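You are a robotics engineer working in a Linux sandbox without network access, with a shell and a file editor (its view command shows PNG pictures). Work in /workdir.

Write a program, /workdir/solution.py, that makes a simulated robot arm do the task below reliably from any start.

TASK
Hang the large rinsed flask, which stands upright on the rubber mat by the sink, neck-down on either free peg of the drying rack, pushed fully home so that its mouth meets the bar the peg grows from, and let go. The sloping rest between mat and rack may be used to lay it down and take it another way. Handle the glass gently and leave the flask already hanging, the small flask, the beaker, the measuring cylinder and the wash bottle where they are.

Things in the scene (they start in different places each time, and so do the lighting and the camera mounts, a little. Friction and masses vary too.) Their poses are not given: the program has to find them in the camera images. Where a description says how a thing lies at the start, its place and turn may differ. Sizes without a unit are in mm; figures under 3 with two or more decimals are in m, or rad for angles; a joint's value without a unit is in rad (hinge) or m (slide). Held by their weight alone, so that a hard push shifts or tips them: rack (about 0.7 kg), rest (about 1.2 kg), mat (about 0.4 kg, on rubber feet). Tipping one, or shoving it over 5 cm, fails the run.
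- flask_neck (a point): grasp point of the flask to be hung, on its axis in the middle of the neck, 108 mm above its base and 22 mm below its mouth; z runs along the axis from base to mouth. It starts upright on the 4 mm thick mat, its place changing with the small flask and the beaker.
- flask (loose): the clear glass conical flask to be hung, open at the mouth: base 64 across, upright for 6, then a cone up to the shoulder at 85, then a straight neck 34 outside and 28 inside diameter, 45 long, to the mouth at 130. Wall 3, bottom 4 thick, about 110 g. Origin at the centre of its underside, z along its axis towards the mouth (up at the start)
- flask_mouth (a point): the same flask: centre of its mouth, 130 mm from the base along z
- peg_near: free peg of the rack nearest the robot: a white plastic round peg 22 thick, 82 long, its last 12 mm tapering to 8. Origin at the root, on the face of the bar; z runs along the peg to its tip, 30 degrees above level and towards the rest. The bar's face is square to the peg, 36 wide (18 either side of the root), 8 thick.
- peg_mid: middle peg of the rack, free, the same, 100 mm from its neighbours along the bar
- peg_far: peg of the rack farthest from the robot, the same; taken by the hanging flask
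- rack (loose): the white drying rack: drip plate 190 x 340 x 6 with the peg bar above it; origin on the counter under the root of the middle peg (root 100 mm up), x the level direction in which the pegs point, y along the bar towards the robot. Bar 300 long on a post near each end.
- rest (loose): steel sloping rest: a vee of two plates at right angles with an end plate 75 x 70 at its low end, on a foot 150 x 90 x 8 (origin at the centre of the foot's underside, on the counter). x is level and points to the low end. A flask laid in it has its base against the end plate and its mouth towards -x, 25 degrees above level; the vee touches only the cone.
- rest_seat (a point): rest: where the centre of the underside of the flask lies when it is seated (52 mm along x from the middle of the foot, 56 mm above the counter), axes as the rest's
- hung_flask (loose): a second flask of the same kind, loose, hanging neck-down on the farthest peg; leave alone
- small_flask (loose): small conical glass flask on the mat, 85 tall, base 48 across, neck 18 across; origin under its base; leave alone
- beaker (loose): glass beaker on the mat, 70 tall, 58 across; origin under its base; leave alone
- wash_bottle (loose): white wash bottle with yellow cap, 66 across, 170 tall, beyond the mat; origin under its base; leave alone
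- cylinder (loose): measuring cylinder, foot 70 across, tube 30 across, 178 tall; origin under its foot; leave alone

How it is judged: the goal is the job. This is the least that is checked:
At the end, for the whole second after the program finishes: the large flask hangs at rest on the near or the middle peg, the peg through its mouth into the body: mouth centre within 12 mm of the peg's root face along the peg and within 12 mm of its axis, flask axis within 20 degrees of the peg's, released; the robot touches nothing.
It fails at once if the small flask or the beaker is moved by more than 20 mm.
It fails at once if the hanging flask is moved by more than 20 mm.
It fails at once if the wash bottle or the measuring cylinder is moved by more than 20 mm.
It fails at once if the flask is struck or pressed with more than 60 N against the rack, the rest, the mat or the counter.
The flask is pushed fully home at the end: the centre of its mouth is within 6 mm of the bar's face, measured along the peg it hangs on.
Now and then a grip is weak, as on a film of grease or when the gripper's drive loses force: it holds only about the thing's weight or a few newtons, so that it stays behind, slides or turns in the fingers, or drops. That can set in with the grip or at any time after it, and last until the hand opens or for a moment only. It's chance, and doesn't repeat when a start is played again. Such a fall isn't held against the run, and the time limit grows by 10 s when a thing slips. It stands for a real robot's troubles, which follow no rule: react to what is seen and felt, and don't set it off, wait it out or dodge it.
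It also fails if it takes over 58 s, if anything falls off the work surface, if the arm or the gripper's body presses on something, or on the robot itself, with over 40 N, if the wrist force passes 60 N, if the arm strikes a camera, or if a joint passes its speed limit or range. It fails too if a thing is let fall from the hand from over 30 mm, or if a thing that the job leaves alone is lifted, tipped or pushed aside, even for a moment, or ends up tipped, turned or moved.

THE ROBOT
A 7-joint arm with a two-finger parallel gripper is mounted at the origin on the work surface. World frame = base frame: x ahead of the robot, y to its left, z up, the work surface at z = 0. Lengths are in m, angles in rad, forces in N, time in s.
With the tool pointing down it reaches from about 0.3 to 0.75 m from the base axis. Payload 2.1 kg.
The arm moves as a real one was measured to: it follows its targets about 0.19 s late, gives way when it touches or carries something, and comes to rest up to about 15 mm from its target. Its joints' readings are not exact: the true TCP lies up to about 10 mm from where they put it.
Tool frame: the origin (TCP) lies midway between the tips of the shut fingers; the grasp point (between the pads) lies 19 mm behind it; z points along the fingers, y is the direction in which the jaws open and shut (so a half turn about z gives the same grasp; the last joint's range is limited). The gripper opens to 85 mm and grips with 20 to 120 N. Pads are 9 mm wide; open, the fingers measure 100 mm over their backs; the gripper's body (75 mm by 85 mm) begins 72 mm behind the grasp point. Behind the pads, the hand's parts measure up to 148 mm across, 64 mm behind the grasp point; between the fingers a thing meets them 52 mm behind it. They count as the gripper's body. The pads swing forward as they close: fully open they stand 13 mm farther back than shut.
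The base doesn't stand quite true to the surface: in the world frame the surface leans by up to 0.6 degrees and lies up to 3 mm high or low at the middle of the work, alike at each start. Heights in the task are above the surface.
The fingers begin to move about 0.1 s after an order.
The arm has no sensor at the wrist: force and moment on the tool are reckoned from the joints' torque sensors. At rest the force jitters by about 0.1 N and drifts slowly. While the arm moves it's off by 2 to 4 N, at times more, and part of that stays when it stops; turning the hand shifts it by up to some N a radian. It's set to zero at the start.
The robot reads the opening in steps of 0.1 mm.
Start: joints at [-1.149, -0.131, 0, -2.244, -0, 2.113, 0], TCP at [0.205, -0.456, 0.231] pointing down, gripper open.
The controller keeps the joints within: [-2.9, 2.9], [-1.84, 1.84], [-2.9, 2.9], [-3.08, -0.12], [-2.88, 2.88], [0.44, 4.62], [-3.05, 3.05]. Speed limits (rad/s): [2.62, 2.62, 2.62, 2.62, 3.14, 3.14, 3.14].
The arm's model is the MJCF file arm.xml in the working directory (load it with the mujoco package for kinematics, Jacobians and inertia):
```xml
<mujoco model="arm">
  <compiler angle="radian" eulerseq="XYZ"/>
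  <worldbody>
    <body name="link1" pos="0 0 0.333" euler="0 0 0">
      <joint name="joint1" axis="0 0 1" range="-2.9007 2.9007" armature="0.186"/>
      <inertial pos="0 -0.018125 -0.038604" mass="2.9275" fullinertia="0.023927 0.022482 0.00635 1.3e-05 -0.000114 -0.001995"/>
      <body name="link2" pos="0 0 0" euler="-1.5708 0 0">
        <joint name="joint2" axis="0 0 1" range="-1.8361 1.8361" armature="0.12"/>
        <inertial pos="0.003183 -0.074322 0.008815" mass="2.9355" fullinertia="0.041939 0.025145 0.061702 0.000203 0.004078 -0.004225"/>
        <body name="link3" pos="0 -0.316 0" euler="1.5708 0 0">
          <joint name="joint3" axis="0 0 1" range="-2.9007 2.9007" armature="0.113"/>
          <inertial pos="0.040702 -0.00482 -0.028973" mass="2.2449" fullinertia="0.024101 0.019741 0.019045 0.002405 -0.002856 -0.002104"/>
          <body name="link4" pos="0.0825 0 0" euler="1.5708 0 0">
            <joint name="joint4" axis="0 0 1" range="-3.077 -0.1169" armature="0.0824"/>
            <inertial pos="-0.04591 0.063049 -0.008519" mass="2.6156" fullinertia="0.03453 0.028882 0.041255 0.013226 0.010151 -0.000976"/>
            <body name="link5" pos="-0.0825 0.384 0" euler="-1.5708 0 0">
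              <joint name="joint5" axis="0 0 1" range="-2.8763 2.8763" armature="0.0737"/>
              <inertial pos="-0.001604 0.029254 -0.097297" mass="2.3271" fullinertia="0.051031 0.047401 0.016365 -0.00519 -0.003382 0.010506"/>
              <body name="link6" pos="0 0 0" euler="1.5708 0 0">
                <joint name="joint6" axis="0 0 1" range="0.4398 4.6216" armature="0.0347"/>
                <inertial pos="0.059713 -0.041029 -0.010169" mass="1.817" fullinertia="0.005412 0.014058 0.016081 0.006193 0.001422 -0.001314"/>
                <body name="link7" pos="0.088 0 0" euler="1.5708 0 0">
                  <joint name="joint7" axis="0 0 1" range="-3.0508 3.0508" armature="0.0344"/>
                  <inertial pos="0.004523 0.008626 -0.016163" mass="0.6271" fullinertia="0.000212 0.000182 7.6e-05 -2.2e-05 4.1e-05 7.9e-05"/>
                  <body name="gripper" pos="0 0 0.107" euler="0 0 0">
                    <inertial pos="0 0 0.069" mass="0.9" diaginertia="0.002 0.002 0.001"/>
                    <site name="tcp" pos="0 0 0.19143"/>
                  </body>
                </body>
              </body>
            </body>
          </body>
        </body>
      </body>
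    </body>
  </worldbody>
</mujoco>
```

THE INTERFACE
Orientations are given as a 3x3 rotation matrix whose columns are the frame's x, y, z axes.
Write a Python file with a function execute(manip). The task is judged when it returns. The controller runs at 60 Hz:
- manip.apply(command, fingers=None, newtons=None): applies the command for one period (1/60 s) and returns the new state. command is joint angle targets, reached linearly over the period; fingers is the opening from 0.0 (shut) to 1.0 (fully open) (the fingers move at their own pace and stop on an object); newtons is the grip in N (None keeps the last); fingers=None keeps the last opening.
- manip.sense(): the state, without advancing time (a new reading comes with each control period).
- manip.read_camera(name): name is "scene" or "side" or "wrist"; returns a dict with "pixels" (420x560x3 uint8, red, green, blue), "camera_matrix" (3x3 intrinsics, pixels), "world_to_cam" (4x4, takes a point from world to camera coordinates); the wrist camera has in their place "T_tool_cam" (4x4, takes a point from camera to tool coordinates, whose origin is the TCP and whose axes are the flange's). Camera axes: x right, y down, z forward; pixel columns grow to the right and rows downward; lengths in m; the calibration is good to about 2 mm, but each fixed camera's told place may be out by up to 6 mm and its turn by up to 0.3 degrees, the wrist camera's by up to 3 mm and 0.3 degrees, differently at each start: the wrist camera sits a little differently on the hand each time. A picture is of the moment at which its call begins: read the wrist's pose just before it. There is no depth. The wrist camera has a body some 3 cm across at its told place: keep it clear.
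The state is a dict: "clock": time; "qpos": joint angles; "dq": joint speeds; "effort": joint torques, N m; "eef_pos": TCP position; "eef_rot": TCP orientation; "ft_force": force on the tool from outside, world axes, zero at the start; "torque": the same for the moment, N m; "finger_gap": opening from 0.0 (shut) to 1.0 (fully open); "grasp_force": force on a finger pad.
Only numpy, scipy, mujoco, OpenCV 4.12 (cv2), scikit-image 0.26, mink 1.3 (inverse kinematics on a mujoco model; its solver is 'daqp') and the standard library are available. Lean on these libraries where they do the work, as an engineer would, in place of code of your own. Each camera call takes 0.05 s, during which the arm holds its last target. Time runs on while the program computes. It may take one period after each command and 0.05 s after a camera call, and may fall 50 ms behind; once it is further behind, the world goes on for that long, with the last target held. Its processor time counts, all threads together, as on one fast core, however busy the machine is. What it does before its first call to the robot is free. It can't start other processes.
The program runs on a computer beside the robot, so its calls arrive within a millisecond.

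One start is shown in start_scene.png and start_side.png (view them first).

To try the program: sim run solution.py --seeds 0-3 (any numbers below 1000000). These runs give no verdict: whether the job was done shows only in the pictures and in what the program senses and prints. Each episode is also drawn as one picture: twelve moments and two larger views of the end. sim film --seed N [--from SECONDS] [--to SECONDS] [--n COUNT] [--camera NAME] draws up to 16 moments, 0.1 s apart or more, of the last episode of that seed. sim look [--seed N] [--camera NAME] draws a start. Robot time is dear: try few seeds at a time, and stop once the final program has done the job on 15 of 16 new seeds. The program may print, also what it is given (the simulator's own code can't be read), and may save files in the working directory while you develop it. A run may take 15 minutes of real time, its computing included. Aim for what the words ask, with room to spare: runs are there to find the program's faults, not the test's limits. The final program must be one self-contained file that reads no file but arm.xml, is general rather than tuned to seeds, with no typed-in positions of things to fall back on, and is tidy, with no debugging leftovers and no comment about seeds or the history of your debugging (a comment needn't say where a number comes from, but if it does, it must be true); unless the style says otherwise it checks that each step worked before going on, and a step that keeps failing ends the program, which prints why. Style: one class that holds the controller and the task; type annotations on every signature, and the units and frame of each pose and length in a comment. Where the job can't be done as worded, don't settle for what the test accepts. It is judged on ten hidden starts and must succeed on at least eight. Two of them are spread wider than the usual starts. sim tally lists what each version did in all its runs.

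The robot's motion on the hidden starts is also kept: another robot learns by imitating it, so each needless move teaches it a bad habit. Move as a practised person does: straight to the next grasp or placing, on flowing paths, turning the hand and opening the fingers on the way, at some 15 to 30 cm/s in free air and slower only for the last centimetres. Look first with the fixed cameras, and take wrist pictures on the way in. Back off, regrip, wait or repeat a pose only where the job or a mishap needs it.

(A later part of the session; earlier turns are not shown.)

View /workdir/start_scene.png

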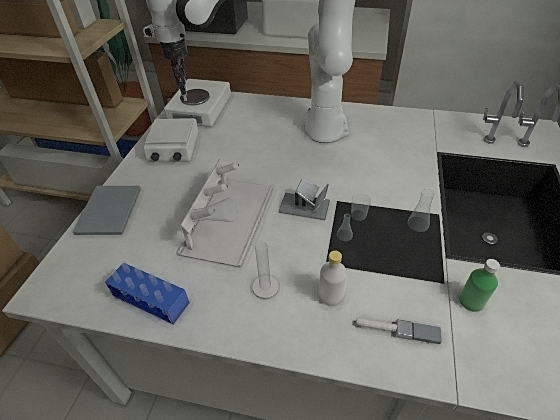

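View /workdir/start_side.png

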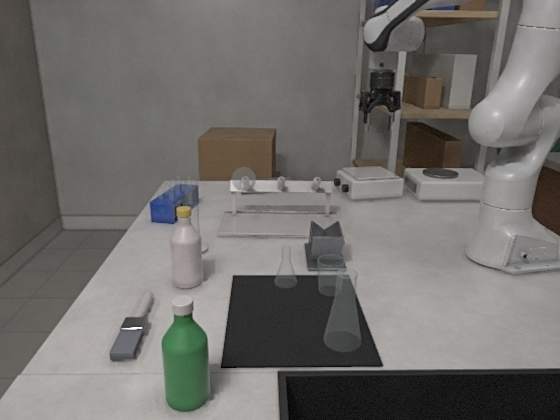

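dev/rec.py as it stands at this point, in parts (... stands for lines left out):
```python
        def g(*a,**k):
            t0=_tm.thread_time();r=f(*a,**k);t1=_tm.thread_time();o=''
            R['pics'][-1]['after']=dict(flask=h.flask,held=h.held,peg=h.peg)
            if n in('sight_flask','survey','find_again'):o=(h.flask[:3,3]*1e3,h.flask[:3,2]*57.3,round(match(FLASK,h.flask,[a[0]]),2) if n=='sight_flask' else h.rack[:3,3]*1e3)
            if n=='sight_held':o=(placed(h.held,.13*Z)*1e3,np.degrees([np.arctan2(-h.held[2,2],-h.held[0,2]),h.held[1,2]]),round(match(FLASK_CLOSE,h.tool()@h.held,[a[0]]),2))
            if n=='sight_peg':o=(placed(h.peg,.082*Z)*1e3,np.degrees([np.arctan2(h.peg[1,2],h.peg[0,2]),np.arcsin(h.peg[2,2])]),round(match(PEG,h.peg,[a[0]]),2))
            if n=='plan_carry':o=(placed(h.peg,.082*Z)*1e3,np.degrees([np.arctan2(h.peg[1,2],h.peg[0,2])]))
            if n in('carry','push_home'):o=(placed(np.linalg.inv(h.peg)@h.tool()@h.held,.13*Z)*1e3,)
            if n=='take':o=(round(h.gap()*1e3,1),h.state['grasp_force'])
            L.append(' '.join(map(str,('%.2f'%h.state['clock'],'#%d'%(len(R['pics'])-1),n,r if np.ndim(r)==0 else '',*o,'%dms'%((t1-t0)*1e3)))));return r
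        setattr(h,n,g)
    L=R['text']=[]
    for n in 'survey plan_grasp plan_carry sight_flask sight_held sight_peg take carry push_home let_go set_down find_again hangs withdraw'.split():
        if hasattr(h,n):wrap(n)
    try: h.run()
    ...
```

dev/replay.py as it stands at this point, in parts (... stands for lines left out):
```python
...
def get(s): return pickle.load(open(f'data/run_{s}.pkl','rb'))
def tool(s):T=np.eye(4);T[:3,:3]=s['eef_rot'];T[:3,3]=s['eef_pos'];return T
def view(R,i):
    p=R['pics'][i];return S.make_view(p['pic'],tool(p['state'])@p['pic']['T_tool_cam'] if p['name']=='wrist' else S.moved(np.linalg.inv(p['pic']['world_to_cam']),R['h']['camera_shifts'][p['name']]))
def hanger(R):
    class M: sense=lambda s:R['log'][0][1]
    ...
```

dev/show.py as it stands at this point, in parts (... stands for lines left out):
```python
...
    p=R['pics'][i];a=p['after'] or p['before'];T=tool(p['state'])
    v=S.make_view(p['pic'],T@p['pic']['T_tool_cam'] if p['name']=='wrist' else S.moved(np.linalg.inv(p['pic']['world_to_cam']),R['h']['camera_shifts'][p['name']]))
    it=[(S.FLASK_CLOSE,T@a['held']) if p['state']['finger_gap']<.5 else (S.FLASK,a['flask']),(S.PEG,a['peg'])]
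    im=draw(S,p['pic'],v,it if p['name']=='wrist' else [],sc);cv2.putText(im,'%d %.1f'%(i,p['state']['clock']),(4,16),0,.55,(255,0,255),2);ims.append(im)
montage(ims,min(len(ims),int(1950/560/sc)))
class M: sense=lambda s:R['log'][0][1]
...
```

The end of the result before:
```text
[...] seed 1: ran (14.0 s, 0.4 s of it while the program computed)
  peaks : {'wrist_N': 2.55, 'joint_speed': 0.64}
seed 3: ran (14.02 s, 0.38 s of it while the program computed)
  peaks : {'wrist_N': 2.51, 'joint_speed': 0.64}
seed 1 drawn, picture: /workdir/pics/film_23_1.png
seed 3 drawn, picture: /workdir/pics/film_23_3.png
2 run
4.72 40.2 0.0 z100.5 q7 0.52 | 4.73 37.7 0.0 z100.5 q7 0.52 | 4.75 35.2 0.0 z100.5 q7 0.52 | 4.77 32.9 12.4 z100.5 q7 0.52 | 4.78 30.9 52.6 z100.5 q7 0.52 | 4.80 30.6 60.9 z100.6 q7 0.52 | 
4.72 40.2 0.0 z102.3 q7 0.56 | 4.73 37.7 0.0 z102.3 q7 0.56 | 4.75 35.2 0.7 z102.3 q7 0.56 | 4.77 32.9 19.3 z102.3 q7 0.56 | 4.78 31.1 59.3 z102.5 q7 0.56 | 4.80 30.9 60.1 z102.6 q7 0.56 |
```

```bash
cd /workdir/dev; ls ../data/run_*_*; python -c "
from replay import *
import glob
ims=[]
o=[os.path.basename(f)[4:-4] for f in sorted(glob.glob('data/run_*_*.pkl'))]
for s,i in ((o[0],8),(o[1],9),(0,8),(0,11),(2,10),(2,17),(2,18),(2,19),(4,17)):
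    p=get(s)['pics'][i]['pic']['pixels'].astype(np.float32);b=cv2.GaussianBlur(p,(0,0),1.0)
    w=b.reshape(-1,3).mean(0);b=b/w*w.mean();c=(b[...,1]+b[...,2])/2-b[...,0]
    ims.append(np.uint8(np.repeat((100+c*8).clip(0,255)[...,None],3,2)))
ims+=[get(s)['pics'][i]['pic']['pixels'] for s,i in ((2,18),(2,19),(4,17))]
montage(ims,3)
"
```

View /workdir/pics/z.png

```text
../data/run_1_18423.pkl
../data/run_3_18423.pkl
```

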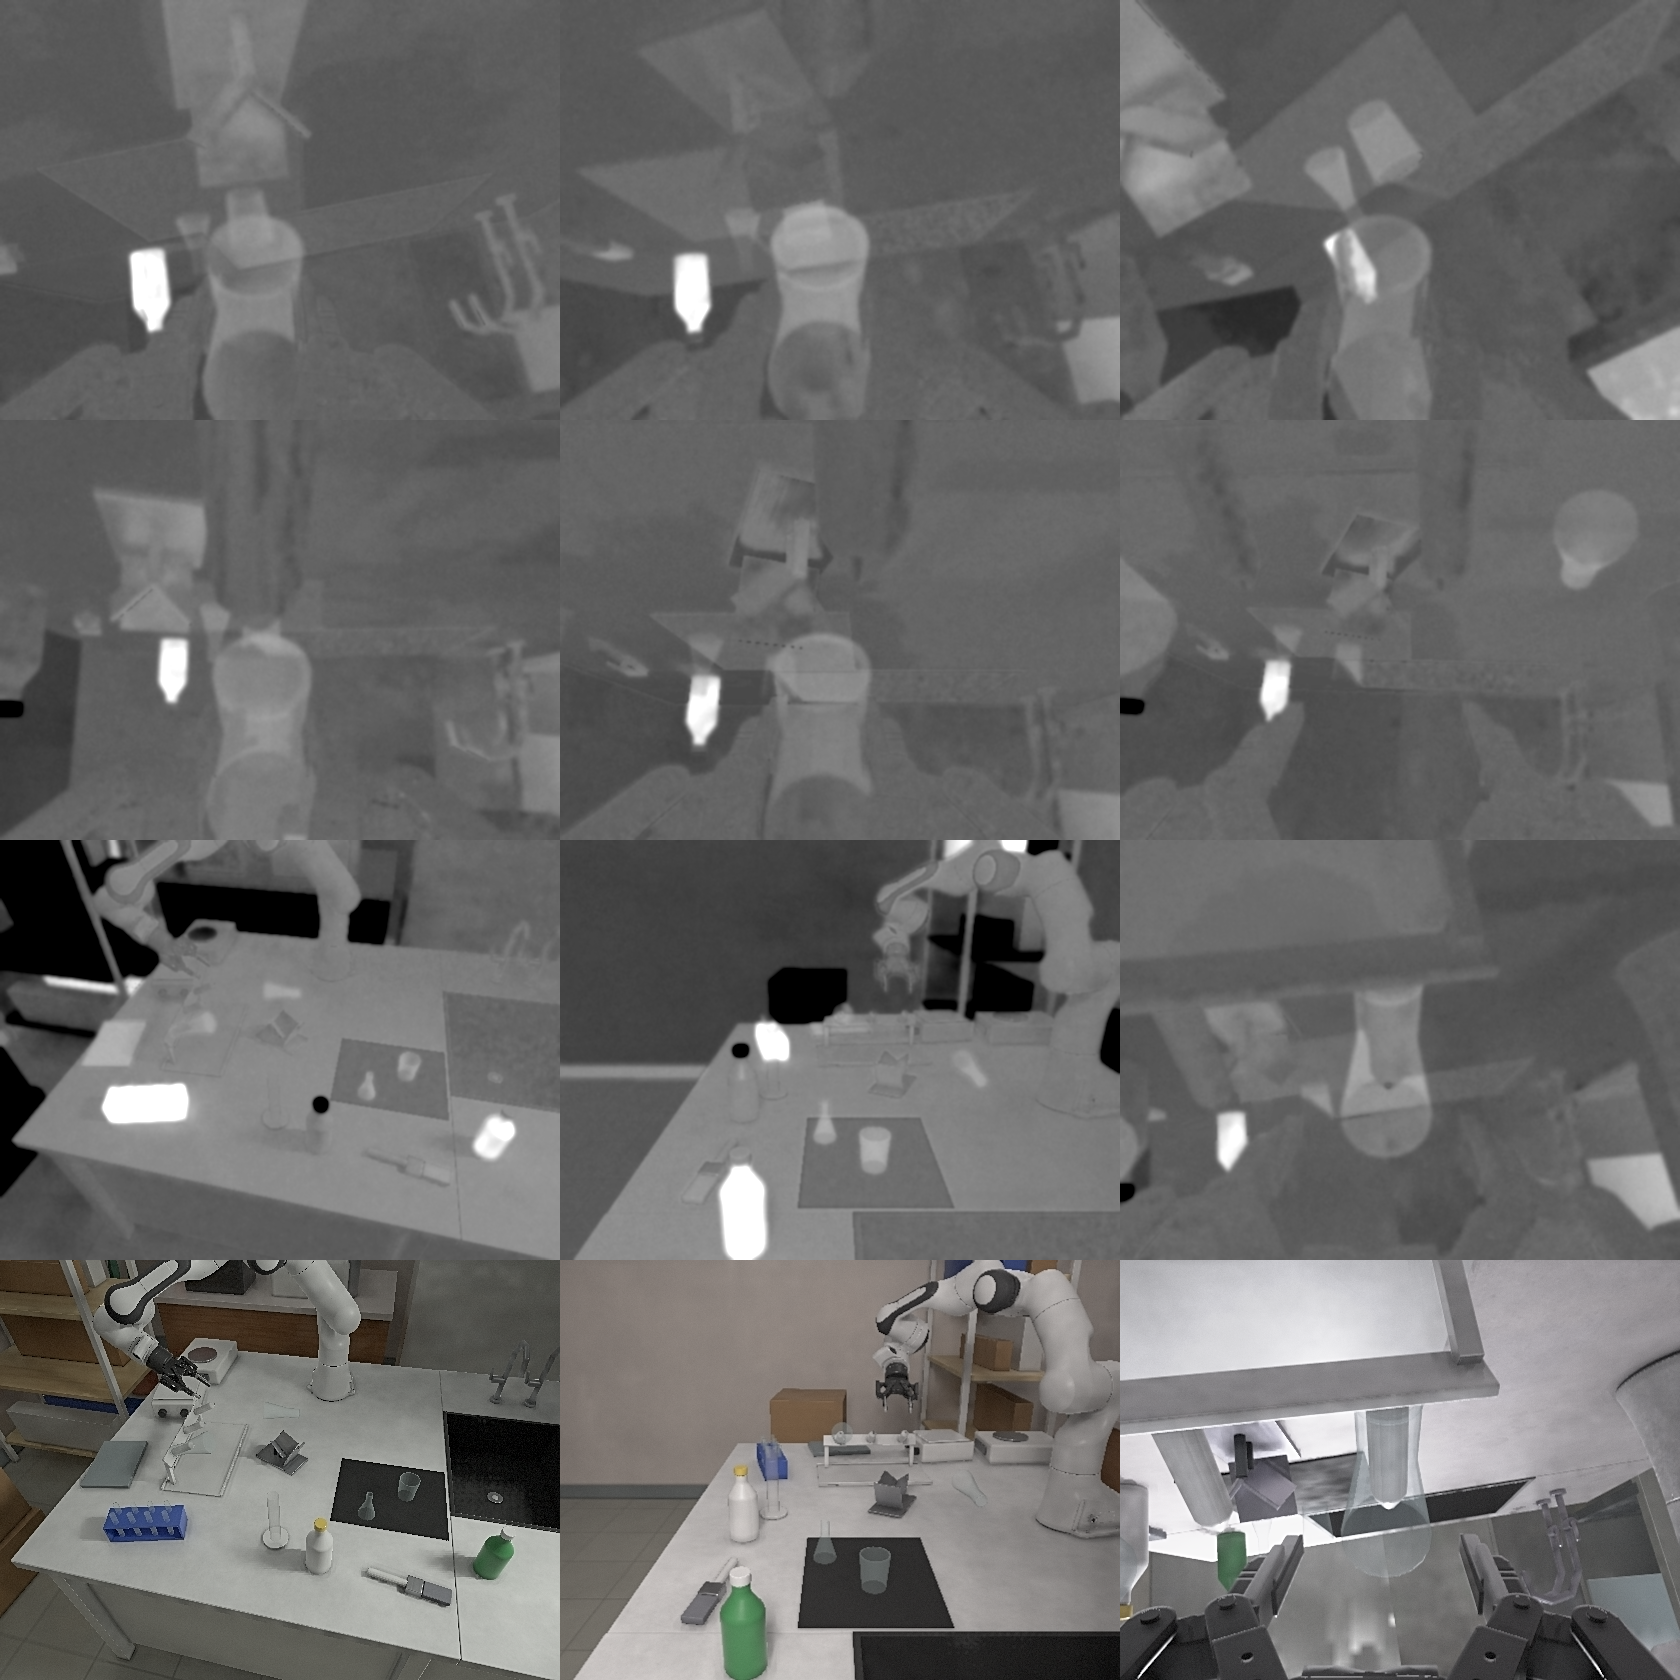

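```bash
cd /workdir/dev; python - <<'E'
s=open('part1.py').read()
def between(s,a,b,new): i=s.index(a);j=s.index(b,i);return s[:i]+new+s[j:]
s=between(s,'def make_view','def project','''def view_of(image: Array, eye: Array, projection: Array) -> View:
    """One channel of a picture with its gradients, the camera's place (m, world) and its 3x4 projection."""
    gradient = cv2.merge([cv2.Sobel(image, cv2.CV_32F, *order, scale=1 / 8) for order in ((1, 0), (0, 1))])
    return View(image=image, gradient=gradient, eye=eye, projection=projection, maps=None)


def views_of(picture: dict[str, Array], camera: Array) -> list[View]:
    """A picture taken from the pose `camera` (m, world) as two views: brightness, and the cyan tint of glass."""
    pixels = cv2.GaussianBlur(picture["pixels"].astype(np.float32), (0, 0), 0.8)
    white = np.array(cv2.mean(pixels)[:3])
    projection = picture["camera_matrix"] @ np.linalg.inv(camera)[:3]
    return [view_of(cv2.transform(pixels, np.array([mix])), camera[:3, 3], projection)
            for mix in ((0.3, 0.59, 0.11), (-7, 3.5, 3.5) / white * white.mean())]


''')
s=s.replace("# a picture's gradients with its camera, see make_view()","# one channel of a picture with its camera, see view_of()")
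s=between(s,'def scan','def locate','''def scan(shape: Shape, stances: Sequence[Array], shifts: Array, views: Sequence[View], freedom: Array) -> Array:
    """The best pose (m, world) in the views of one close picture, each stance being tried at all `shifts`."""
    blurred = [1.5 * cv2.GaussianBlur(view.gradient, (0, 0), 1.5) for view in views]
    turn, offset = views[0].projection[:, :3].T, views[0].projection[:, 3]
    tries = []
    for stance in stances:
        points, normals = outline(shape, stance, views[0])
        rays = np.float32(points @ turn + offset) + np.float32(shifts @ turn)[:, None]
        pixels = rays[..., :2] / np.maximum(rays[..., 2:], 1e-3)
        scores = sum(edge_strength(sample(gradient, pixels), np.float32(normals)).mean(1) for gradient in blurred)
        tries.append((scores.max(), moved(stance, shifts[scores.argmax()])))
    tries.sort(key=lambda item: -item[0])
    found = [refine(shape, guess, views, freedom, (6, 4, 3, 2)) for _, guess in tries[:3]]
    return max(found, key=lambda pose: match(shape, pose, views))


def sight(shape: Shape, guess: Array, views: Sequence[View], freedom: Array) -> tuple[Array, float]:
    """A thing's pose (m, world) and match in the views of one close picture, sought 2 cm around `guess`."""
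    right, down, ahead = frame(views[0].eye, unit(placed(guess, 0.07 * Z) - views[0].eye), X)[:3, :3].T
    stances = [moved(guess, shift) for shift in lattice((ahead, 0.021, 0.007))]
    found = [refine(shape, guess, views, freedom, (6, 4, 3, 2)),
             scan(shape, stances, lattice((right, 0.022, 0.002), (down, 0.022, 0.002)), views[-1:], freedom)]
    found = [refine(shape, pose, views, freedom, (3, 2)) for pose in found]
    return max(((pose, match(shape, pose, views)) for pose in found), key=lambda item: item[1])


''')
s=s.replace("PEG = turned(PEG_PROFILE, [], 0.003)","PEG = joined([turned([(0.022, 0.011), PEG_PROFILE[1]], [], 0.003), turned(PEG_PROFILE[1:], [], 0.0012)])")
s=s.replace('''    """Points (m, world) of the outline''','''    """Points (m, world) of the outline''')
open('part1.py','w').write(s)

s=open('part2.py').read()
s=between(s,'GRIP_POINT = ','STANDOFF','''GRIP_DEPTH = 0.020                   # m from the TCP back to the neck's axis
SLANTS = np.radians([22, 27, 32])    # the fingers' lean from square to the neck towards its base, best first
''')
s=between(s,'def grasp(','class Flask','''def grasp(slant: float, depth: float) -> Array:
    """Pose of the flask (m, tool frame) held at `slant` (rad), `depth` (m) behind the TCP, mouth to the camera."""
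    axis = -np.cos(slant) * X - np.sin(slant) * Z
    return frame(-depth * Z - GRIP_HEIGHT * axis, axis, Z)


def slant_of(held: Array) -> float:
    """The slant (rad) at which a flask with the pose `held` (m, tool frame) sits in the fingers."""
    return float(np.arctan2(-held[2, 2], -held[0, 2]))


def mouth(flask: Array) -> Array:
    """Centre of the mouth (m) of a flask, in the frame that its pose is given in."""
    return placed(flask, FLASK_LENGTH * Z)


def fit_to_hang(held: Array) -> bool:
    """Whether the hand stays clear of the bar when it hangs a flask with the pose `held` (m, tool frame)."""
    return 0 < slant_of(held) < np.radians(37) and -0.042 < mouth(held)[0] < -0.015


''')
s=between(s,"        self.flask = np.eye(4)","    # ----",'''        self.flask = np.eye(4)   # pose of the flask where it was last seen or put (m, world)
        self.held = np.eye(4)    # pose of the flask in the hand (m, tool frame)
        self.mat = np.eye(4)     # pose of the mat (m, world)
        self.rack = np.eye(4)    # pose of the rack (m, world)
        self.peg = np.eye(4)     # pose of the chosen peg (m, world)
        self.feel = np.zeros(2)  # the pads' gap (m) and force (N) when last checked
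        self.obstacles = np.zeros((0, 4))  # balls (m, world)
        self.backdrops: list[Array] = []   # the tint that each fixed camera sees without the flask
        self.camera_shifts = {"scene": np.zeros(3), "side": np.zeros(3)}  # m, world, added to their told places

''')
s=s.replace('''            self.step(aim, period, opening, firm)
''','''            self.step(aim, period, opening, firm)
            if np.linalg.norm(self.shortfall()) > 0.02:
                self.rest_here()
                self.hold(0.2, firm=False)
                raise RuntimeError("the arm has run into something")
''')
s=s.replace('''    def jacobian(''','''    def shortfall(self) -> Array:
        """From the TCP to where it should be by now (m, world); a newton holds it back by about 2 mm."""
        return self.tool_at(self.due())[:3, 3] - self.tool()[:3, 3]

    def jacobian(''')
open('part2.py','w').write(s)

s=open('part3.py').read()
s=between(s,'    def fixed_views','    def find_mat','''    def fixed_views(self) -> list[View]:
        """Brightness and tint from the scene camera, then the same from the side camera."""
        views = []
        for name, shift in self.camera_shifts.items():
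            picture = self.manip.read_camera(name)
            views += views_of(picture, moved(np.linalg.inv(picture["world_to_cam"]), shift))
        return views

    def wrist_views(self) -> list[View]:
        """Brightness and tint from the wrist camera; the state is brought up to the same moment."""
        self.state = self.manip.sense()
        picture = self.manip.read_camera("wrist")
        return views_of(picture, self.tool() @ picture["T_tool_cam"])

''')
s=s.replace("views[0].grey","views[0].image")
s=between(s,"        seen = [refine(MAT","    def survey",'''        freedom = np.diag([0.01, 0.01, 0.006, 0, 0, 0.03])
        seen = [refine(MAT, guess, [view], freedom, (12, 8, 4, 2)) for view in views[::2]]
        place = np.r_[np.mean(seen, axis=0)[:2, 3], MAT_TOP]
        for name, pair, pose in zip(self.camera_shifts, (views[:2], views[2:]), seen):
            shift = self.camera_shifts[name] = place - pose[:3, 3]
            for view in pair:
                view.eye, view.projection = view.eye + shift, view.projection @ pose_of(-shift)
        return moved(seen[0], self.camera_shifts["scene"])

''')
s=s.replace('''        views = self.first_views = self.fixed_views()
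        mat = self.mat = self.find_mat(views)
''','''        both = self.fixed_views()
        mat = self.mat = self.find_mat(both)
        views, tints = both[::2], both[1::2]
''')
s=s.replace('''(on_peg(self.rack @ PEGS[2], 0.0), FLASK_BODY))])
''','''(hanging(self.rack @ PEGS[2], 0.0), FLASK_BODY), (np.eye(4), column(0.4, 0.11, 0.11)))])
        for view in tints:
            rim = np.int32(project(view, outline(FLASK, self.flask, view)[0]))
            hole = cv2.fillConvexPoly(np.zeros(view.image.shape, np.uint8), cv2.convexHull(rim), 1)
            bare = cv2.morphologyEx(cv2.blur(view.image, (5, 5)), cv2.MORPH_OPEN, np.ones((1, 61), np.uint8))
            self.backdrops.append(np.where(cv2.dilate(hole, None, iterations=3), bare, view.image))
''')
s=s[:s.index('    @staticmethod\n    def sight(')]+'''    def find_again(self) -> None:
        """Find a flask that was lost, standing or lying, once it has stopped rolling."""
        lying = pose_of((-FLASK_LENGTH / 2, 0, BASE_RADIUS), (np.pi / 2 + LYING_TILT) * Y)
        for _ in range(12):
            views = [view_of(view.image - backdrop, view.eye, view.projection)
                     for view, backdrop in zip(self.fixed_views()[1::2], self.backdrops)]
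            guesses = [*search(FLASK, [pose_of(MAT_TOP / 2 * Z)], views, WORKSPACE, 2),
                       *search(FLASK, [turn @ lying for turn in headings(0, np.pi, 0.15, MAT_TOP / 2)],
                               views, WORKSPACE, 4)]
            found = [refine(FLASK, guess, views, np.diag([0.006] * 3 + [0.08, 0.08, 0]), (5, 4, 3, 2))
                     for guess in guesses]
            before, pose = self.flask, max(found, key=lambda option: match(FLASK, option, views))
            if match(FLASK, pose, views) < 0.3:
                self.clear_the_view()
                continue
            self.flask = pose_of(pose[:3, 3]) if upright(pose) else pose
            if np.linalg.norm(mouth(self.flask) - mouth(before)) < 0.006:
                return
        raise RuntimeError("the flask is not to be seen at rest anywhere")

    def sight_flask(self, views: Sequence[View]) -> bool:
        """Correct the pose of the flask ahead of the hand from wrist views; False if it is not there."""
        tilt = 0.004 if upright(self.flask) else 0.03
        pose, score = sight(FLASK, self.flask, views, np.diag([0.004] * 3 + [tilt, tilt, 0]))
        if score > 0.4:
            self.flask = pose
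        return score > 0.4

    def sight_peg(self, views: Sequence[View]) -> bool:
        """Correct the pose of the peg from wrist views; False if it is not there."""
        pose, score = sight(PEG, self.peg, views[:1], np.diag([0.003] * 3 + [0.01, 0.003, 0]))
        if score > 0.55:
            self.peg = pose
        return score > 0.55

    def sight_held(self, views: Sequence[View]) -> bool:
        """Whether wrist views show the flask where it was in the hand; if not, its pose there is found anew."""
        tool = self.tool()
        before = tool @ self.held
        pivot = pose_of(placed(self.held, GRIP_HEIGHT * Z))
        freedom = np.diag([0.003, 0.0003, 0.003, 0.002, 0.05, 0])
        near = np.arange(-0.1, 0.26, 0.05), (0.006, 0.0015), (0.005, 0.005)
        anywhere = np.arange(-0.2, 2.9, 0.08) - slant_of(self.held), (0.022, 0.002), (0.021, 0.007)
        for turns, sideways, lengthways in (near, anywhere):
            stances = [tool @ pivot @ pose_of(np.zeros(3), -turn * Y) @ np.linalg.inv(pivot) @ self.held
                       for turn in turns]
            shifts = lattice((tool[:3, 0], *sideways), (tool[:3, 2], *lengthways))
            pose = scan(FLASK_CLOSE, stances, shifts, views[1:], freedom)
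            if match(FLASK_CLOSE, pose, views[1:]) > 0.36:
                break
        pose = refine(FLASK_CLOSE, pose, views, freedom, (3, 2))
        same = np.linalg.norm(mouth(pose) - mouth(before)) < 0.002 and angle_between(pose[:3, 2], before[:3, 2]) < 0.03
        if same or match(FLASK_CLOSE, pose, views) < match(FLASK_CLOSE, before, views) + 0.04:
            return True
        self.held = np.linalg.inv(tool) @ pose
        return False

    def grip_changed(self) -> bool:
        """Whether the pads' gap or force has jumped since the last jump, as when the flask gives."""
        feel = np.array([self.gap(), self.state["grasp_force"]])
        changed = bool((abs(feel - self.feel) > [0.001, 6.0]).any())
        if changed:
            self.feel = feel
        return changed

    def holding(self) -> bool:
        """Whether something keeps the gripping fingers apart."""
        return self.gap() > NECK_RADIUS

    # ------------------------------------------------------------ planning

    def room(self, path: Array, body: Array, obstacles: Array) -> float:
        """The least clearance (m) along a path between balls on the tool (m, tool frame) and others (m, world)."""
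        return min(clearance(placed_balls(self.tool_at(joints), body), obstacles) for joints in path[::-5])

    def clear_route(self, goal: Array, choices: Sequence[Legs], body: Array, obstacles: Array) -> Array | None:
        """The first of the routes along which `body` (m, tool frame) has room, or failing that the roomiest."""
        needed = min(MARGIN, *(self.room(joints[None], body, obstacles) for joints in (self.aim, goal))) - 0.003
        best, most = None, min(needed, 0.005) - 0.002
        for legs in choices:
            path = self.route(goal, legs)
            room = -1.0 if path is None else self.room(path, body, obstacles)
            if room > most:
                best, most = path, room
            if room > needed:
                break
        return best

    def grasps(self, flask: Array) -> list[tuple[float, Array, Array]]:
        """Ways to take a flask at a pose (m, world), best first: cost, joint angles, its pose in the tool frame."""
        if upright(flask):
            depth, postures = GRIP_DEPTH, [TAKE_POSTURE]
            bearings = np.radians(np.arange(-60, 61, 12))
            flask = frame(flask[:3, 3], flask[:3, 2], self.tool_at(TAKE_POSTURE)[:3, 2])
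        else:  # from above, with the fingertips, which keeps them off the counter
            swing = np.arctan2(flask[1, 3], flask[0, 3])
            depth, postures = 0.012, [np.array([swing, 0.2, 0, -2.3, 0, 2.4, roll]) for roll in (-2, 0, 2)]
            bearings = np.radians(np.arange(-24, 25, 12))
            flask = frame(flask[:3, 3], flask[:3, 2], -Z)
        options = []
        for slant, bearing in product(SLANTS, bearings):
            held = grasp(slant, depth)
            tool = flask @ pose_of(np.zeros(3), bearing * Z) @ np.linalg.inv(held)
            room = clearance(placed_balls(tool, OPEN_HAND_BODY), self.obstacles)
            posture = min(postures, key=lambda joints: np.linalg.norm(twist(self.tool_at(joints), tool)[3:]))
            joints = self.solve(tool, posture) if room > 0.002 else None
            if joints is not None:
                cost = np.linalg.norm(joints - posture) + abs(bearing) / 2 + 4 * slant + 80 * max(0, MARGIN - room)
                options.append((cost, joints, held))
        return sorted(options, key=lambda option: option[0])

    def plan_grasp(self) -> Array:
        """The path to the handiest grasp of the neck that has room; sets how the flask will be held."""
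        here = self.tool()
        obstacles = np.vstack([self.obstacles, placed_balls(self.flask, FLASK_BODY) - [0, 0, 0, 0.012]])
        for _, joints, held in self.grasps(self.flask)[:6]:
            tool = self.tool_at(joints)
            place, fingers = tool[:3, 3], tool[:3, 2]
            choices = [[(place - 0.15 * fingers + rise * Z, 0.95, FAST, 0.10),
                        (place - 0.05 * fingers, 1, 0.18, 0.02), (place, 1, NEAR, 0)] for rise in (0.03, 0.06, 0.10)]
            choices += [[(here[:3, 3] + rise * Z, 0.05, FAST, 0.05), *choices[-1]] for rise in (0.08, 0.16)]
            if (abs(twist(here, tool)) < np.repeat([0.12, 0.35], 3)).all():
                choices.insert(0, [(place - 0.05 * fingers, 1, 0.18, 0.015), (place, 1, NEAR, 0)])
            path = self.clear_route(joints, choices, OPEN_HAND_BODY, obstacles)
            if path is not None:
                self.flask, self.held = tool @ held, held
                return path
        raise RuntimeError("there is no room to grasp the flask")

    def tool_on_peg(self, standoff: float) -> Array:
        """The tool pose (m, world) that puts the flask's mouth on the peg's axis, `standoff` (m) from the bar."""
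        return on_peg(self.peg, standoff) @ np.linalg.inv(self.held)

    def laden_hand(self) -> Array:
        """Balls (m, tool frame) that fill the hand and the flask in it."""
        return np.vstack([HAND_BODY, placed_balls(self.held, FLASK_BODY)])

    def plan_carry(self) -> Array:
        """The lowest clear path that lifts the flask, rolls it over and lines it up; chooses the peg."""
        options = []
        for (rank, peg), roll in product(enumerate(PEGS[:2]), np.radians(np.arange(-30, 31, 10))):
            self.peg = self.rack @ peg @ pose_of(np.zeros(3), roll * Z)
            joints = self.solve(self.tool_on_peg(STANDOFF), HANG_POSTURE)
            if joints is not None and self.solve(self.tool_on_peg(-0.03), joints) is not None:
                options.append((np.linalg.norm(joints - HANG_POSTURE) + 2 * abs(roll) + rank, joints, self.peg))
        if not options:
            raise RuntimeError("neither free peg can be reached")
        _, joints, self.peg = min(options, key=lambda option: option[0])
        here, there, out = self.tool()[:3, 3], self.tool_at(joints)[:3, 3], self.peg[:3, 2]
        way_in = [(there + 0.06 * out, 1, FAST, 0.03), (there, 1, NEAR, 0)]
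        choices = [[(here + lift * Z, 0.02, FAST, 0.05), *way_in] for lift in (0.08, 0.11, 0.14, 0.18, 0.23)]
        if (self.tool() @ self.held)[2, 3] > 0.07:
            choices.insert(0, way_in[1:] if np.linalg.norm(there - here) < 0.08 else way_in)
        path = self.clear_route(joints, choices, self.laden_hand(), self.obstacles[:-len(PEG_BODY)])
        if path is None:
            raise RuntimeError("there is no clear way to carry the flask to the rack")
        return path

    def free_spots(self) -> list[Array]:
        """Places (m, world) on the mat or between it and the rack to stand the flask on, nearest first."""
        on_mat = cells_on(self.mat, *np.subtract(MAT_SIZE, 0.1))
        bare = ~cells_on(self.mat, *np.add(MAT_SIZE, 0.1)) & ~cells_on(self.rack @ PLATE, *np.add(PLATE_SIZE, 0.12))
        bare &= (GRID_Y > self.rack[1, 3]) & (GRID_Y < self.mat[1, 3])
        handy = cells_near(np.zeros(3), 0.66) & ~cells_near(np.zeros(3), 0.36)
        spots = [np.array([GRID_X[i], GRID_Y[j], MAT_TOP * on_mat[i, j]])
                 for i, j in 8 * np.argwhere(((on_mat | bare) & handy)[::8, ::8])]
        spots = [spot for spot in spots if clearance(placed_balls(pose_of(spot), FLASK_BODY), self.obstacles) > MARGIN]
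        if upright(self.flask):
            spots.append(self.flask[:3, 3])
        above = mouth(self.tool() @ self.held)
        return sorted(spots, key=lambda spot: np.linalg.norm((spot - above)[:2]))

    def plan_set_down(self) -> Array:
        """A path that brings the flask upright to just above a free spot; sets where it is to stand."""
        here = self.tool()
        level = frame(np.zeros(3), Z, np.cross((here @ self.held)[:3, 1], Z))
        for spot in self.free_spots()[:25]:
            options = []
            for bearing in np.radians(np.arange(0, 360, 20)):
                flask = pose_of(spot, bearing * Z) @ level
                tool = flask @ np.linalg.inv(self.held)
                hand = placed_balls(tool, OPEN_HAND_BODY)
                if min(clearance(hand, self.obstacles), (hand[:, 2] - hand[:, 3]).min()) > 0.015:
                    joints = self.solve(moved(tool, HOVER * Z), self.aim)
                    if joints is not None:
                        options.append((np.linalg.norm(twist(here, tool)[3:]), joints, flask))
            if not options or not self.grasps(pose_of(spot)):
                continue
            _, joints, flask = min(options, key=lambda option: option[0])
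            there = self.tool_at(joints)[:3, 3]
            height = max(here[2, 3] - there[2], 0.02)
            choices = [[(there + rise * Z, 1, FAST, 0.04), (there, 1, 0.15, 0)]
                       for rise in (height / 2, height, height + 0.05, height + 0.1)]
            path = self.clear_route(joints, choices, self.laden_hand(), self.obstacles)
            if path is not None:
                self.flask = flask
                return path
        raise RuntimeError("there is nowhere to stand the slipping flask")

    def straight(self, tool: Array, speed: float, last: float = 0.0) -> Array:
        """A straight path to the pose `tool` (m, world) at `speed` (m/s), slow for the `last` stretch (m)."""
        joints, place = self.solve(tool, self.aim), tool[:3, 3]
        way = place - self.tool_at(self.aim)[:3, 3]
        share = min(last / np.linalg.norm(way), 0.9)
        legs = [(place - share * way, 1 - share, speed, 0), (place, 1, SLOW, 0)] if last else [(place, 1, speed, 0)]
        path = None if joints is None else self.route(joints, legs)
        if path is None:
            raise RuntimeError("a straight move leaves the arm's reach")
        return path

    # ------------------------------------------------------------ the task

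    def take(self) -> bool:
        """Go to the flask and grip its neck; False if it is not there."""
        seen = []

        def look() -> Array | None:
            seen.append(self.sight_flask(self.wrist_views()))
            goal = self.flask @ np.linalg.inv(self.held)
            return goal if any(seen) or np.linalg.norm(twist(self.tool(), goal)[:3]) > 0.07 else None

        if not self.follow(self.plan_grasp(), (0.13, 0.085, 0.045), look, opening=OPENING):
            return False
        return self.grip()

    def grip(self) -> bool:
        """Close the fingers on the neck and see how the flask sits in them; False if they miss it."""
        self.hold(0.7, lambda: self.state["grasp_force"] > 0.5 * GRIP, opening=0.0)
        self.hold(3 * TICK)
        views, tool = self.wrist_views(), self.tool()
        shifts = lattice((tool[:3, 0], 0.003, 0.001), (tool[:3, 1], 0.006, 0.001))
        pose = scan(FLASK_CLOSE, [self.flask], shifts, views, np.diag([0.001] * 3 + [0.01, 0.01, 0]))
        self.held = np.linalg.inv(tool) @ pose
        self.grip_changed()
        return abs(self.gap() - 2 * NECK_RADIUS) < 0.008

    def let_go(self) -> None:
        """Stop pressing and open the fingers."""
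        self.rest_here()
        if not self.hold(1.0, lambda: self.gap() > OPENING - 0.015, opening=OPENING, firm=False):
            raise RuntimeError("the fingers do not open")

    def carry(self) -> bool:
        """Bring the flask in line with the peg; False if it slips on the way."""
        def look() -> Array | None:
            views = self.wrist_views()
            if not self.sight_held(views):
                return None
            if np.linalg.norm(twist(self.tool(), self.tool_on_peg(STANDOFF))[:3]) < 0.045:
                self.sight_peg(views)
            return self.tool_on_peg(STANDOFF)

        def slipping() -> bool:
            if not self.grip_changed():
                return False
            return self.just_lifted() or not self.holding() or not self.sight_held(self.wrist_views())

        return self.follow(self.plan_carry(), (0.65, 0.5, 0.35, 0.2, 0.09, 0.026, 0.013, 0.003), look, slipping)

    def just_lifted(self) -> bool:
        """Whether the flask in the hand is still upright over the place where it stood."""
        flask = self.tool() @ self.held
        return upright(self.flask) and upright(flask) and np.linalg.norm(mouth(flask)[:2] - self.flask[:2, 3]) < 0.015

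    def line_up(self) -> bool:
        """Make sure by sight that the mouth is before the peg's tip; False if the flask has slipped too far."""
        for _ in range(5):
            views = self.wrist_views()
            self.sight_held(views)
            if not (self.holding() and fit_to_hang(self.held)):
                return False
            if self.sight_peg(views):
                off = np.linalg.inv(self.peg) @ self.tool() @ self.held
                if np.linalg.norm(mouth(off)[:2]) < 0.002 and angle_between(off[:3, 2], -Z) < 0.03:
                    return True
                self.follow(self.straight(self.tool_on_peg(STANDOFF), NEAR))
            else:  # from further off the peg stands against another background
                self.follow(self.straight(moved(self.tool(), -0.012 * self.peg[:3, 0]), NEAR))
        raise RuntimeError("the flask cannot be lined up with the peg")

    def push_home(self) -> bool:
        """Slide the flask down the peg until the bar stops it; False if it sticks or slips short of that."""
        def standoff() -> float:
            return mouth(np.linalg.inv(self.peg) @ self.tool() @ self.held)[2]

        def stopped() -> bool:
            lag = self.shortfall() @ self.peg[:3, :3]
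            slipped = self.grip_changed() and standoff() > PEG_LENGTH - 0.015
            return slipped or -lag[2] > (0.003 if standoff() < 0.008 else 0.005) or np.linalg.norm(lag[:2]) > 0.006

        self.follow(self.straight(self.tool_on_peg(-OVERRUN), 0.06, OVERRUN + 0.008), stop=stopped, firm=False)
        return standoff() < 0.012

    def withdraw(self) -> float:
        """Lift the open hand off the hanging flask; returns how far (m) its mouth is seen to be from the bar."""
        self.follow(self.straight(moved(self.tool(), 0.07 * Z), FAST))
        views = self.wrist_views()
        peg = refine(PEG, self.peg, views[:1], np.diag([0.0005, 0.002, 0.002, 0, 0, 0]), (6, 4, 3, 2))
        shifts = lattice((peg[:3, 2], 0.03, 0.0015), (peg[:3, 1], 0.003, 0.0015))
        self.flask = scan(FLASK_CLOSE, [hanging(peg, 0.025)], shifts, views,
                          np.diag([0.0005, 0.002, 0.003, 0.03, 0.01, 0]))
        if match(FLASK_CLOSE, self.flask, views) < 0.25:
            raise RuntimeError("the flask is not to be seen on the peg")
        return mouth(np.linalg.inv(peg) @ self.flask)[2]

    def hang(self) -> bool:
        """Hang the flask that is in the hand and leave it; False if it has to be taken anew."""
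        for _ in range(3):
            if self.carry():
                break
            if self.just_lifted() or not self.holding():
                return False
            self.sight_held(self.wrist_views())
            if not fit_to_hang(self.held):
                return False
        else:
            return False
        for _ in range(3):
            if not self.line_up():
                return False
            if self.push_home():
                break
            self.follow(self.straight(self.tool_on_peg(STANDOFF), NEAR), firm=False)
        else:
            return False
        for _ in range(3):
            self.let_go()
            if self.withdraw() < HOME:
                return True
            self.flask = frame(self.flask[:3, 3], self.flask[:3, 2], self.peg[:3, 0])
            self.follow(self.straight(self.flask @ np.linalg.inv(grasp(SLANTS[1], GRIP_DEPTH)), NEAR))
            if self.grip():
                self.push_home()
        self.let_go()
        self.withdraw()
        raise RuntimeError("the flask does not stay against the bar")

    def set_down(self) -> bool:
        """Stand a slipping flask down and let go; False if it is lost first."""
        if not self.just_lifted():
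            self.follow(self.plan_set_down(), stop=lambda: not self.holding())
        self.sight_held(self.wrist_views())
        if self.holding():
            self.flask = frame(self.flask[:3, 3], Z, (self.tool() @ self.held)[:3, 0])
            path = self.straight(moved(self.flask @ np.linalg.inv(self.held), -OVERRUN * Z), NEAR, OVERRUN + 0.008)
            self.follow(path, stop=lambda: self.shortfall()[2] < -0.003 or not self.holding(), firm=False)
        stood = self.holding()
        self.let_go()
        return stood

    def clear_the_view(self) -> None:
        """Raise the empty hand out of the fixed cameras' way, unless it is high already."""
        here = self.tool()
        if here[2, 3] < 0.28:
            self.follow(self.straight(moved(here, (0.3 - here[2, 3]) * Z), FAST), opening=OPENING)

    def take_again(self) -> bool:
        """After a mishap, get a fresh grip on the flask wherever it is; False if that fails too."""
        if self.holding() and self.gap() < OPENING - 0.015:
            self.set_down()
        else:
            self.let_go()
        if not self.sight_flask(self.wrist_views()):
            self.find_again()
            return self.take()
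        held = np.linalg.inv(self.tool()) @ self.flask
        if slant_of(held) < SLANTS[-1] + 0.03 and fit_to_hang(held):
            if np.linalg.norm(mouth(held) - mouth(grasp(slant_of(held), GRIP_DEPTH))) < 0.006:
                return self.grip()
        else:
            self.follow(self.straight(moved(self.tool(), 0.03 * Z - 0.05 * self.tool()[:3, 2]), FAST))
        return self.take()

    def run(self) -> None:
        """The whole task; raises RuntimeError with the reason if it cannot be done."""
        self.survey()
        for attempt in range(5):
            gripped = self.take_again() if attempt else self.take()
            if gripped and self.hang():
                print("The flask hangs on the peg, against the bar.")
                return
        raise RuntimeError("the flask keeps slipping or cannot be gripped")


'''+s[s.index('def execute'):]
s=s.replace('''(self.rack, BAR_BODY), (self.rack, POSTS_BODY), *((self.rack @ peg, PEG_BODY) for peg in PEGS),''','''(self.rack, BAR_BODY), (self.rack, POSTS_BODY), *((self.rack @ peg, PEG_BODY) for peg in PEGS),''').replace("self.obstacles[:-len(PEG_BODY)]","self.obstacles")
open('part3.py','w').write(s)

s=open('part1.py').read()
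s=s.replace('''def balls(''','''def hanging(peg: Array, standoff: float) -> Array:
    """Pose (m, world) of a flask that droops on the peg at `peg` (m, world), `standoff` (m) from the bar."""
    droop = pose_of(standoff * Z - 0.003 * X, DROOP * Y)
    return on_peg(frame(peg[:3, 3], peg[:3, 2], -Z) @ droop, 0.0)


def upright(flask: Array) -> bool:
    """Whether a flask at a pose (m, world) has its mouth up."""
    return bool(flask[2, 2] > 0.95)


def balls(''',1)
s=s.replace("FLASK_PROFILE = ","LYING_TILT = 0.12     # rad by which the axis of a lying flask falls towards its mouth\nDROOP = 0.13          # rad by which the play in its neck lets a hanging flask sag\nFLASK_PROFILE = ",1)
s=s.replace("\nX, Y, Z =","Legs = Sequence[tuple[Array, float, float, float]]  # the stretches of a path, see FlaskHanger.route()\n\nX, Y, Z =")
s=s.replace("(0.02, 0.04, 0.056, 0.072), 0.012","(0.02, 0.04, 0.06), 0.012")
open('part1.py','w').write(s)
s=open('part2.py').read()
s=s.replace("legs: Sequence[tuple[Array, float, float, float]]","legs: Legs")
s=s.replace("MARGIN = ","""OVERRUN = 0.010                      # m that a move may go past the place where it should touch
HOVER = 0.025                        # m above the counter from which a flask is lowered by feel
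HOME = 0.005                         # m from the bar's face to the mouth's centre, at most, when pushed home
MARGIN = """,1)
open('part2.py','w').write(s)
import re
s=open('rec.py').read().replace("[a[0]]),2) if n=='sight_flask'","a[0]),2) if n=='sight_flask'").replace("h.tool()@h.held,[a[0]])","h.tool()@h.held,a[0][1:])").replace("h.peg,[a[0]]","h.peg,a[0][:1]").replace("if n=='take':o=(round(h.gap()*1e3,1),h.state['grasp_force'])","if n=='grip':o=(round(h.gap()*1e3,1),round(h.state['grasp_force']),mouth(h.held)*1e3,np.degrees([slant_of(h.held),h.held[1,2]]))").replace("hangs withdraw","withdraw grip line_up take_again plan_set_down clear_the_view").replace("r if np.ndim(r)==0 else ''","round(r*1e3,1) if isinstance(r,float) else r if np.ndim(r)==0 else ''")
open('rec.py','w').write(s)
s=open('replay.py').read().replace("S.make_view","S.views_of");open('replay.py','w').write(s)
s=open('show.py').read().replace("S.make_view","S.views_of").replace("draw(S,p['pic'],v,","draw(S,p['pic'],v[0],");open('show.py','w').write(s)
E
cat part?.py > ../solution.py
cat > t4.py <<'E'
from replay import *
np.set_printoptions(precision=1)
for s in ('0','1_18423','3_18423','2','4','1','3'):
  R=get(s);h=hanger(R);P=R['pics'];print('--',s)
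  h.state=P[5]['state'];T=h.tool();v=view(R,5)
  h.held=np.linalg.inv(T)@scan(FLASK_CLOSE,[T@P[5]['before']['held']],lattice((T[:3,0],.003,.001),(T[:3,1],.006,.001)),v,np.diag([0.001] * 3 + [0.01, 0.01, 0]));h.peg=P[6]['before']['peg']
  for i in range(5,len(P)-5 if '_' not in s else 11):
    h.state=P[i]['state'];v=view(R,i);t=time.time();r=h.sight_held(v);print(i,r,mouth(h.held)*1e3,np.degrees([slant_of(h.held),h.held[1,2]]),round(match(FLASK_CLOSE,h.tool()@h.held,v[1:]),2),int((time.time()-t)*1e3),end='')
    if np.linalg.norm(twist(h.tool(),h.tool_on_peg(STANDOFF))[:3])<.045:t=time.time();r=h.sight_peg(v);print('  PEG',r,placed(h.peg,.082*Z)*1e3,round(match(PEG,h.peg,v[:1]),2),int((time.time()-t)*1e3),end='')
    print()
  if '_' not in s: print('contact',mouth(np.linalg.inv(h.peg)@tool(P[-5]['state'])@h.held)*1e3)
E
OMP_NUM_THREADS=1 python t4.py
```

```text
-- 0
5 True [-26.6  -3.5 -34.6] [31.8 -0. ] 0.45 15
6 True [-26.6  -3.5 -34.6] [31.8 -0. ] 0.45 15
7 True [-26.6  -3.5 -34.6] [31.8 -0. ] 0.44 15
8 True [-26.6  -3.5 -34.6] [31.8 -0. ] 0.42 16
9 True [-26.6  -3.5 -34.6] [31.8 -0. ] 0.37 16
10 True [-26.6  -3.5 -34.6] [31.8 -0. ] 0.41 16  PEG True [ 391.6 -308.6  143.2] 0.86 20
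11 True [-26.6  -3.5 -34.6] [31.8 -0. ] 0.4 14  PEG True [ 391.7 -308.8  143.5] 0.85 20
12 True [-26.6  -3.5 -34.6] [31.8 -0. ] 0.38 15  PEG True [ 391.1 -311.   143.9] 0.79 18
13 True [-26.6  -3.5 -34.6] [31.8 -0. ] 0.39 15  PEG True [ 391.2 -311.4  143.9] 0.76 19
14 True [-26.6  -3.5 -34.6] [31.8 -0. ] 0.4 14  PEG True [ 391.3 -311.5  144.1] 0.81 18
15 True [-26.6  -3.5 -34.6] [31.8 -0. ] 0.39 15  PEG True [ 391.2 -312.5  143.7] 0.82 16
16 True [-26.6  -3.5 -34.6] [31.8 -0. ] 0.41 14
17 True [-26.6  -3.5 -34.6] [31.8 -0. ] 0.29 64
contact [ 1.2  0.9 -2.7]
-- 1_18423
5 True [-27.   -0.6 -31.4] [24.2  0.2] 0.46 15
6 False [-28.9  -0.4 -29.6] [24.   0.2] 0.48 15
7 False [-28.9  -0.6 -35.1] [31.7  0.1] 0.41 16
8 True [-28.9  -0.6 -35.1] [31.7  0.1] 0.42 16
9 True [-28.9  -0.6 -35.1] [31.7  0.1] 0.43 16
10 True [-28.9  -0.6 -35.1] [31.7  0.1] 0.45 17
-- 3_18423
5 True [-27.5  -2.3 -31.4] [24.5 -0.2] 0.58 17
6 False [-29.6  -2.4 -28.4] [25.4 -0.3] 0.57 18
7 True [-29.6  -2.4 -28.4] [25.4 -0.3] 0.6 15
8 False [-26.6  -2.6 -27.8] [33.2 -0.4] 0.54 16
9 True [-26.6  -2.6 -27.8] [33.2 -0.4] 0.51 15  PEG True [ 382.1 -194.4  141. ] 0.83 21
10 True [-26.6  -2.6 -27.8] [33.2 -0.4] 0.5 15  PEG True [ 382.3 -195.2  141.7] 0.86 20
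-- 2
5 True [-27.5  -3.3 -31. ] [25.  -0.4] 0.44 14
6 True [-27.5  -3.3 -31. ] [25.  -0.4] 0.43 14
7 True [-27.5  -3.3 -31. ] [25.  -0.4] 0.46 15
8 True [-27.5  -3.3 -31. ] [25.  -0.4] 0.45 14
9 True [-27.5  -3.3 -31. ] [25.  -0.4] 0.4 15  PEG True [ 354.6 -309.6  142.8] 0.89 21
10 True [-27.5  -3.3 -31. ] [25.  -0.4] 0.43 15  PEG True [ 354.9 -309.   143.1] 0.83 20
11 True [-27.5  -3.3 -31. ] [25.  -0.4] 0.42 16  PEG True [ 354.7 -308.3  143. ] 0.79 21
12 True [-27.5  -3.3 -31. ] [25.  -0.4] 0.41 16  PEG True [ 354.3 -307.9  142.8] 0.84 20
13 True [-27.5  -3.3 -31. ] [25.  -0.4] 0.41 16  PEG True [ 354.5 -308.1  142.9] 0.87 21
14 True [-27.5  -3.3 -31. ] [25.  -0.4] 0.4 15  PEG True [ 354.7 -308.1  143.3] 0.89 19
contact [ -3.3 -25.3  40. ]
-- 4
5 True [-27.6  -2.5 -30.9] [24.4 -0.5] 0.58 17
6 True [-27.6  -2.5 -30.9] [24.4 -0.5] 0.57 14
7 True [-27.6  -2.5 -30.9] [24.4 -0.5] 0.59 15
8 True [-27.6  -2.5 -30.9] [24.4 -0.5] 0.55 16
9 True [-27.6  -2.5 -30.9] [24.4 -0.5] 0.55 15  PEG True [ 346.2 -198.3  139. ] 0.89 21
10 True [-27.6  -2.5 -30.9] [24.4 -0.5] 0.55 16  PEG True [ 346.4 -200.2  140.1] 0.92 20
11 True [-27.6  -2.5 -30.9] [24.4 -0.5] 0.55 15  PEG True [ 346.7 -200.3  140.3] 0.91 21
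12 True [-27.6  -2.5 -30.9] [24.4 -0.5] 0.5 16  PEG True [ 346.9 -200.5  140.4] 0.91 21
13 False [-26.2  -2.6 -29.4] [25.4 -0.5] 0.52 17  PEG True [ 347.  -200.6  140.3] 0.9 21
14 True [-26.2  -2.6 -29.4] [25.4 -0.5] 0.52 15  PEG True [ 347.4 -188.1  138.6] 0.83 20
contact [ -6.1  -1.4 -11.1]
-- 1
5 True [-27.1  -0.7 -31.5] [24.2  0.1] 0.45 16
6 True [-27.1  -0.7 -31.5] [24.2  0.1] 0.47 15
7 True [-27.1  -0.7 -31.5] [24.2  0.1] 0.48 15
8 True [-27.1  -0.7 -31.5] [24.2  0.1] 0.45 15
9 True [-27.1  -0.7 -31.5] [24.2  0.1] 0.45 16  PEG True [ 422.9 -266.5  144.8] 0.85 20
10 True [-27.1  -0.7 -31.5] [24.2  0.1] 0.44 15  PEG True [ 422.9 -266.3  144.7] 0.87 19
11 True [-27.1  -0.7 -31.5] [24.2  0.1] 0.42 15  PEG True [ 422.9 -265.8  144.4] 0.82 19
12 False [-26.3  -0.3 -28.6] [24.8  0.2] 0.46 16  PEG True [ 423.1 -260.8  142.7] 0.79 20
13 True [-26.3  -0.3 -28.6] [24.8  0.2] 0.41 15  PEG True [ 423.1 -261.   142.8] 0.82 18
14 True [-26.3  -0.3 -28.6] [24.8  0.2] 0.41 15  PEG True [ 423.1 -260.1  143.1] 0.85 18
contact [-3.3  0.2 -8. ]
-- 3
5 True [-27.4  -2.3 -31.4] [24.5 -0.1] 0.6 15
6 True [-27.4  -2.3 -31.4] [24.5 -0.1] 0.58 15
7 True [-27.4  -2.3 -31.4] [24.5 -0.1] 0.61 14
8 True [-27.4  -2.3 -31.4] [24.5 -0.1] 0.55 14
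9 True [-27.4  -2.3 -31.4] [24.5 -0.1] 0.51 14  PEG True [ 382.4 -194.7  141.3] 0.87 19
10 False [-27.3  -2.2 -27.6] [24.7 -0. ] 0.59 15  PEG True [ 382.3 -194.7  141.7] 0.81 19
11 True [-27.3  -2.2 -27.6] [24.7 -0. ] 0.55 14  PEG True [ 382.3 -197.6  143.2] 0.83 19
12 True [-27.3  -2.2 -27.6] [24.7 -0. ] 0.53 15  PEG True [ 382.8 -197.7  143.2] 0.87 18
13 True [-27.3  -2.2 -27.6] [24.7 -0. ] 0.49 15  PEG True [ 382.9 -197.5  143.1] 0.82 18
14 True [-27.3  -2.2 -27.6] [24.7 -0. ] 0.51 15  PEG True [ 383.3 -191.4  142.2] 0.87 18
contact [-1.9  0.3 -5.8]
```

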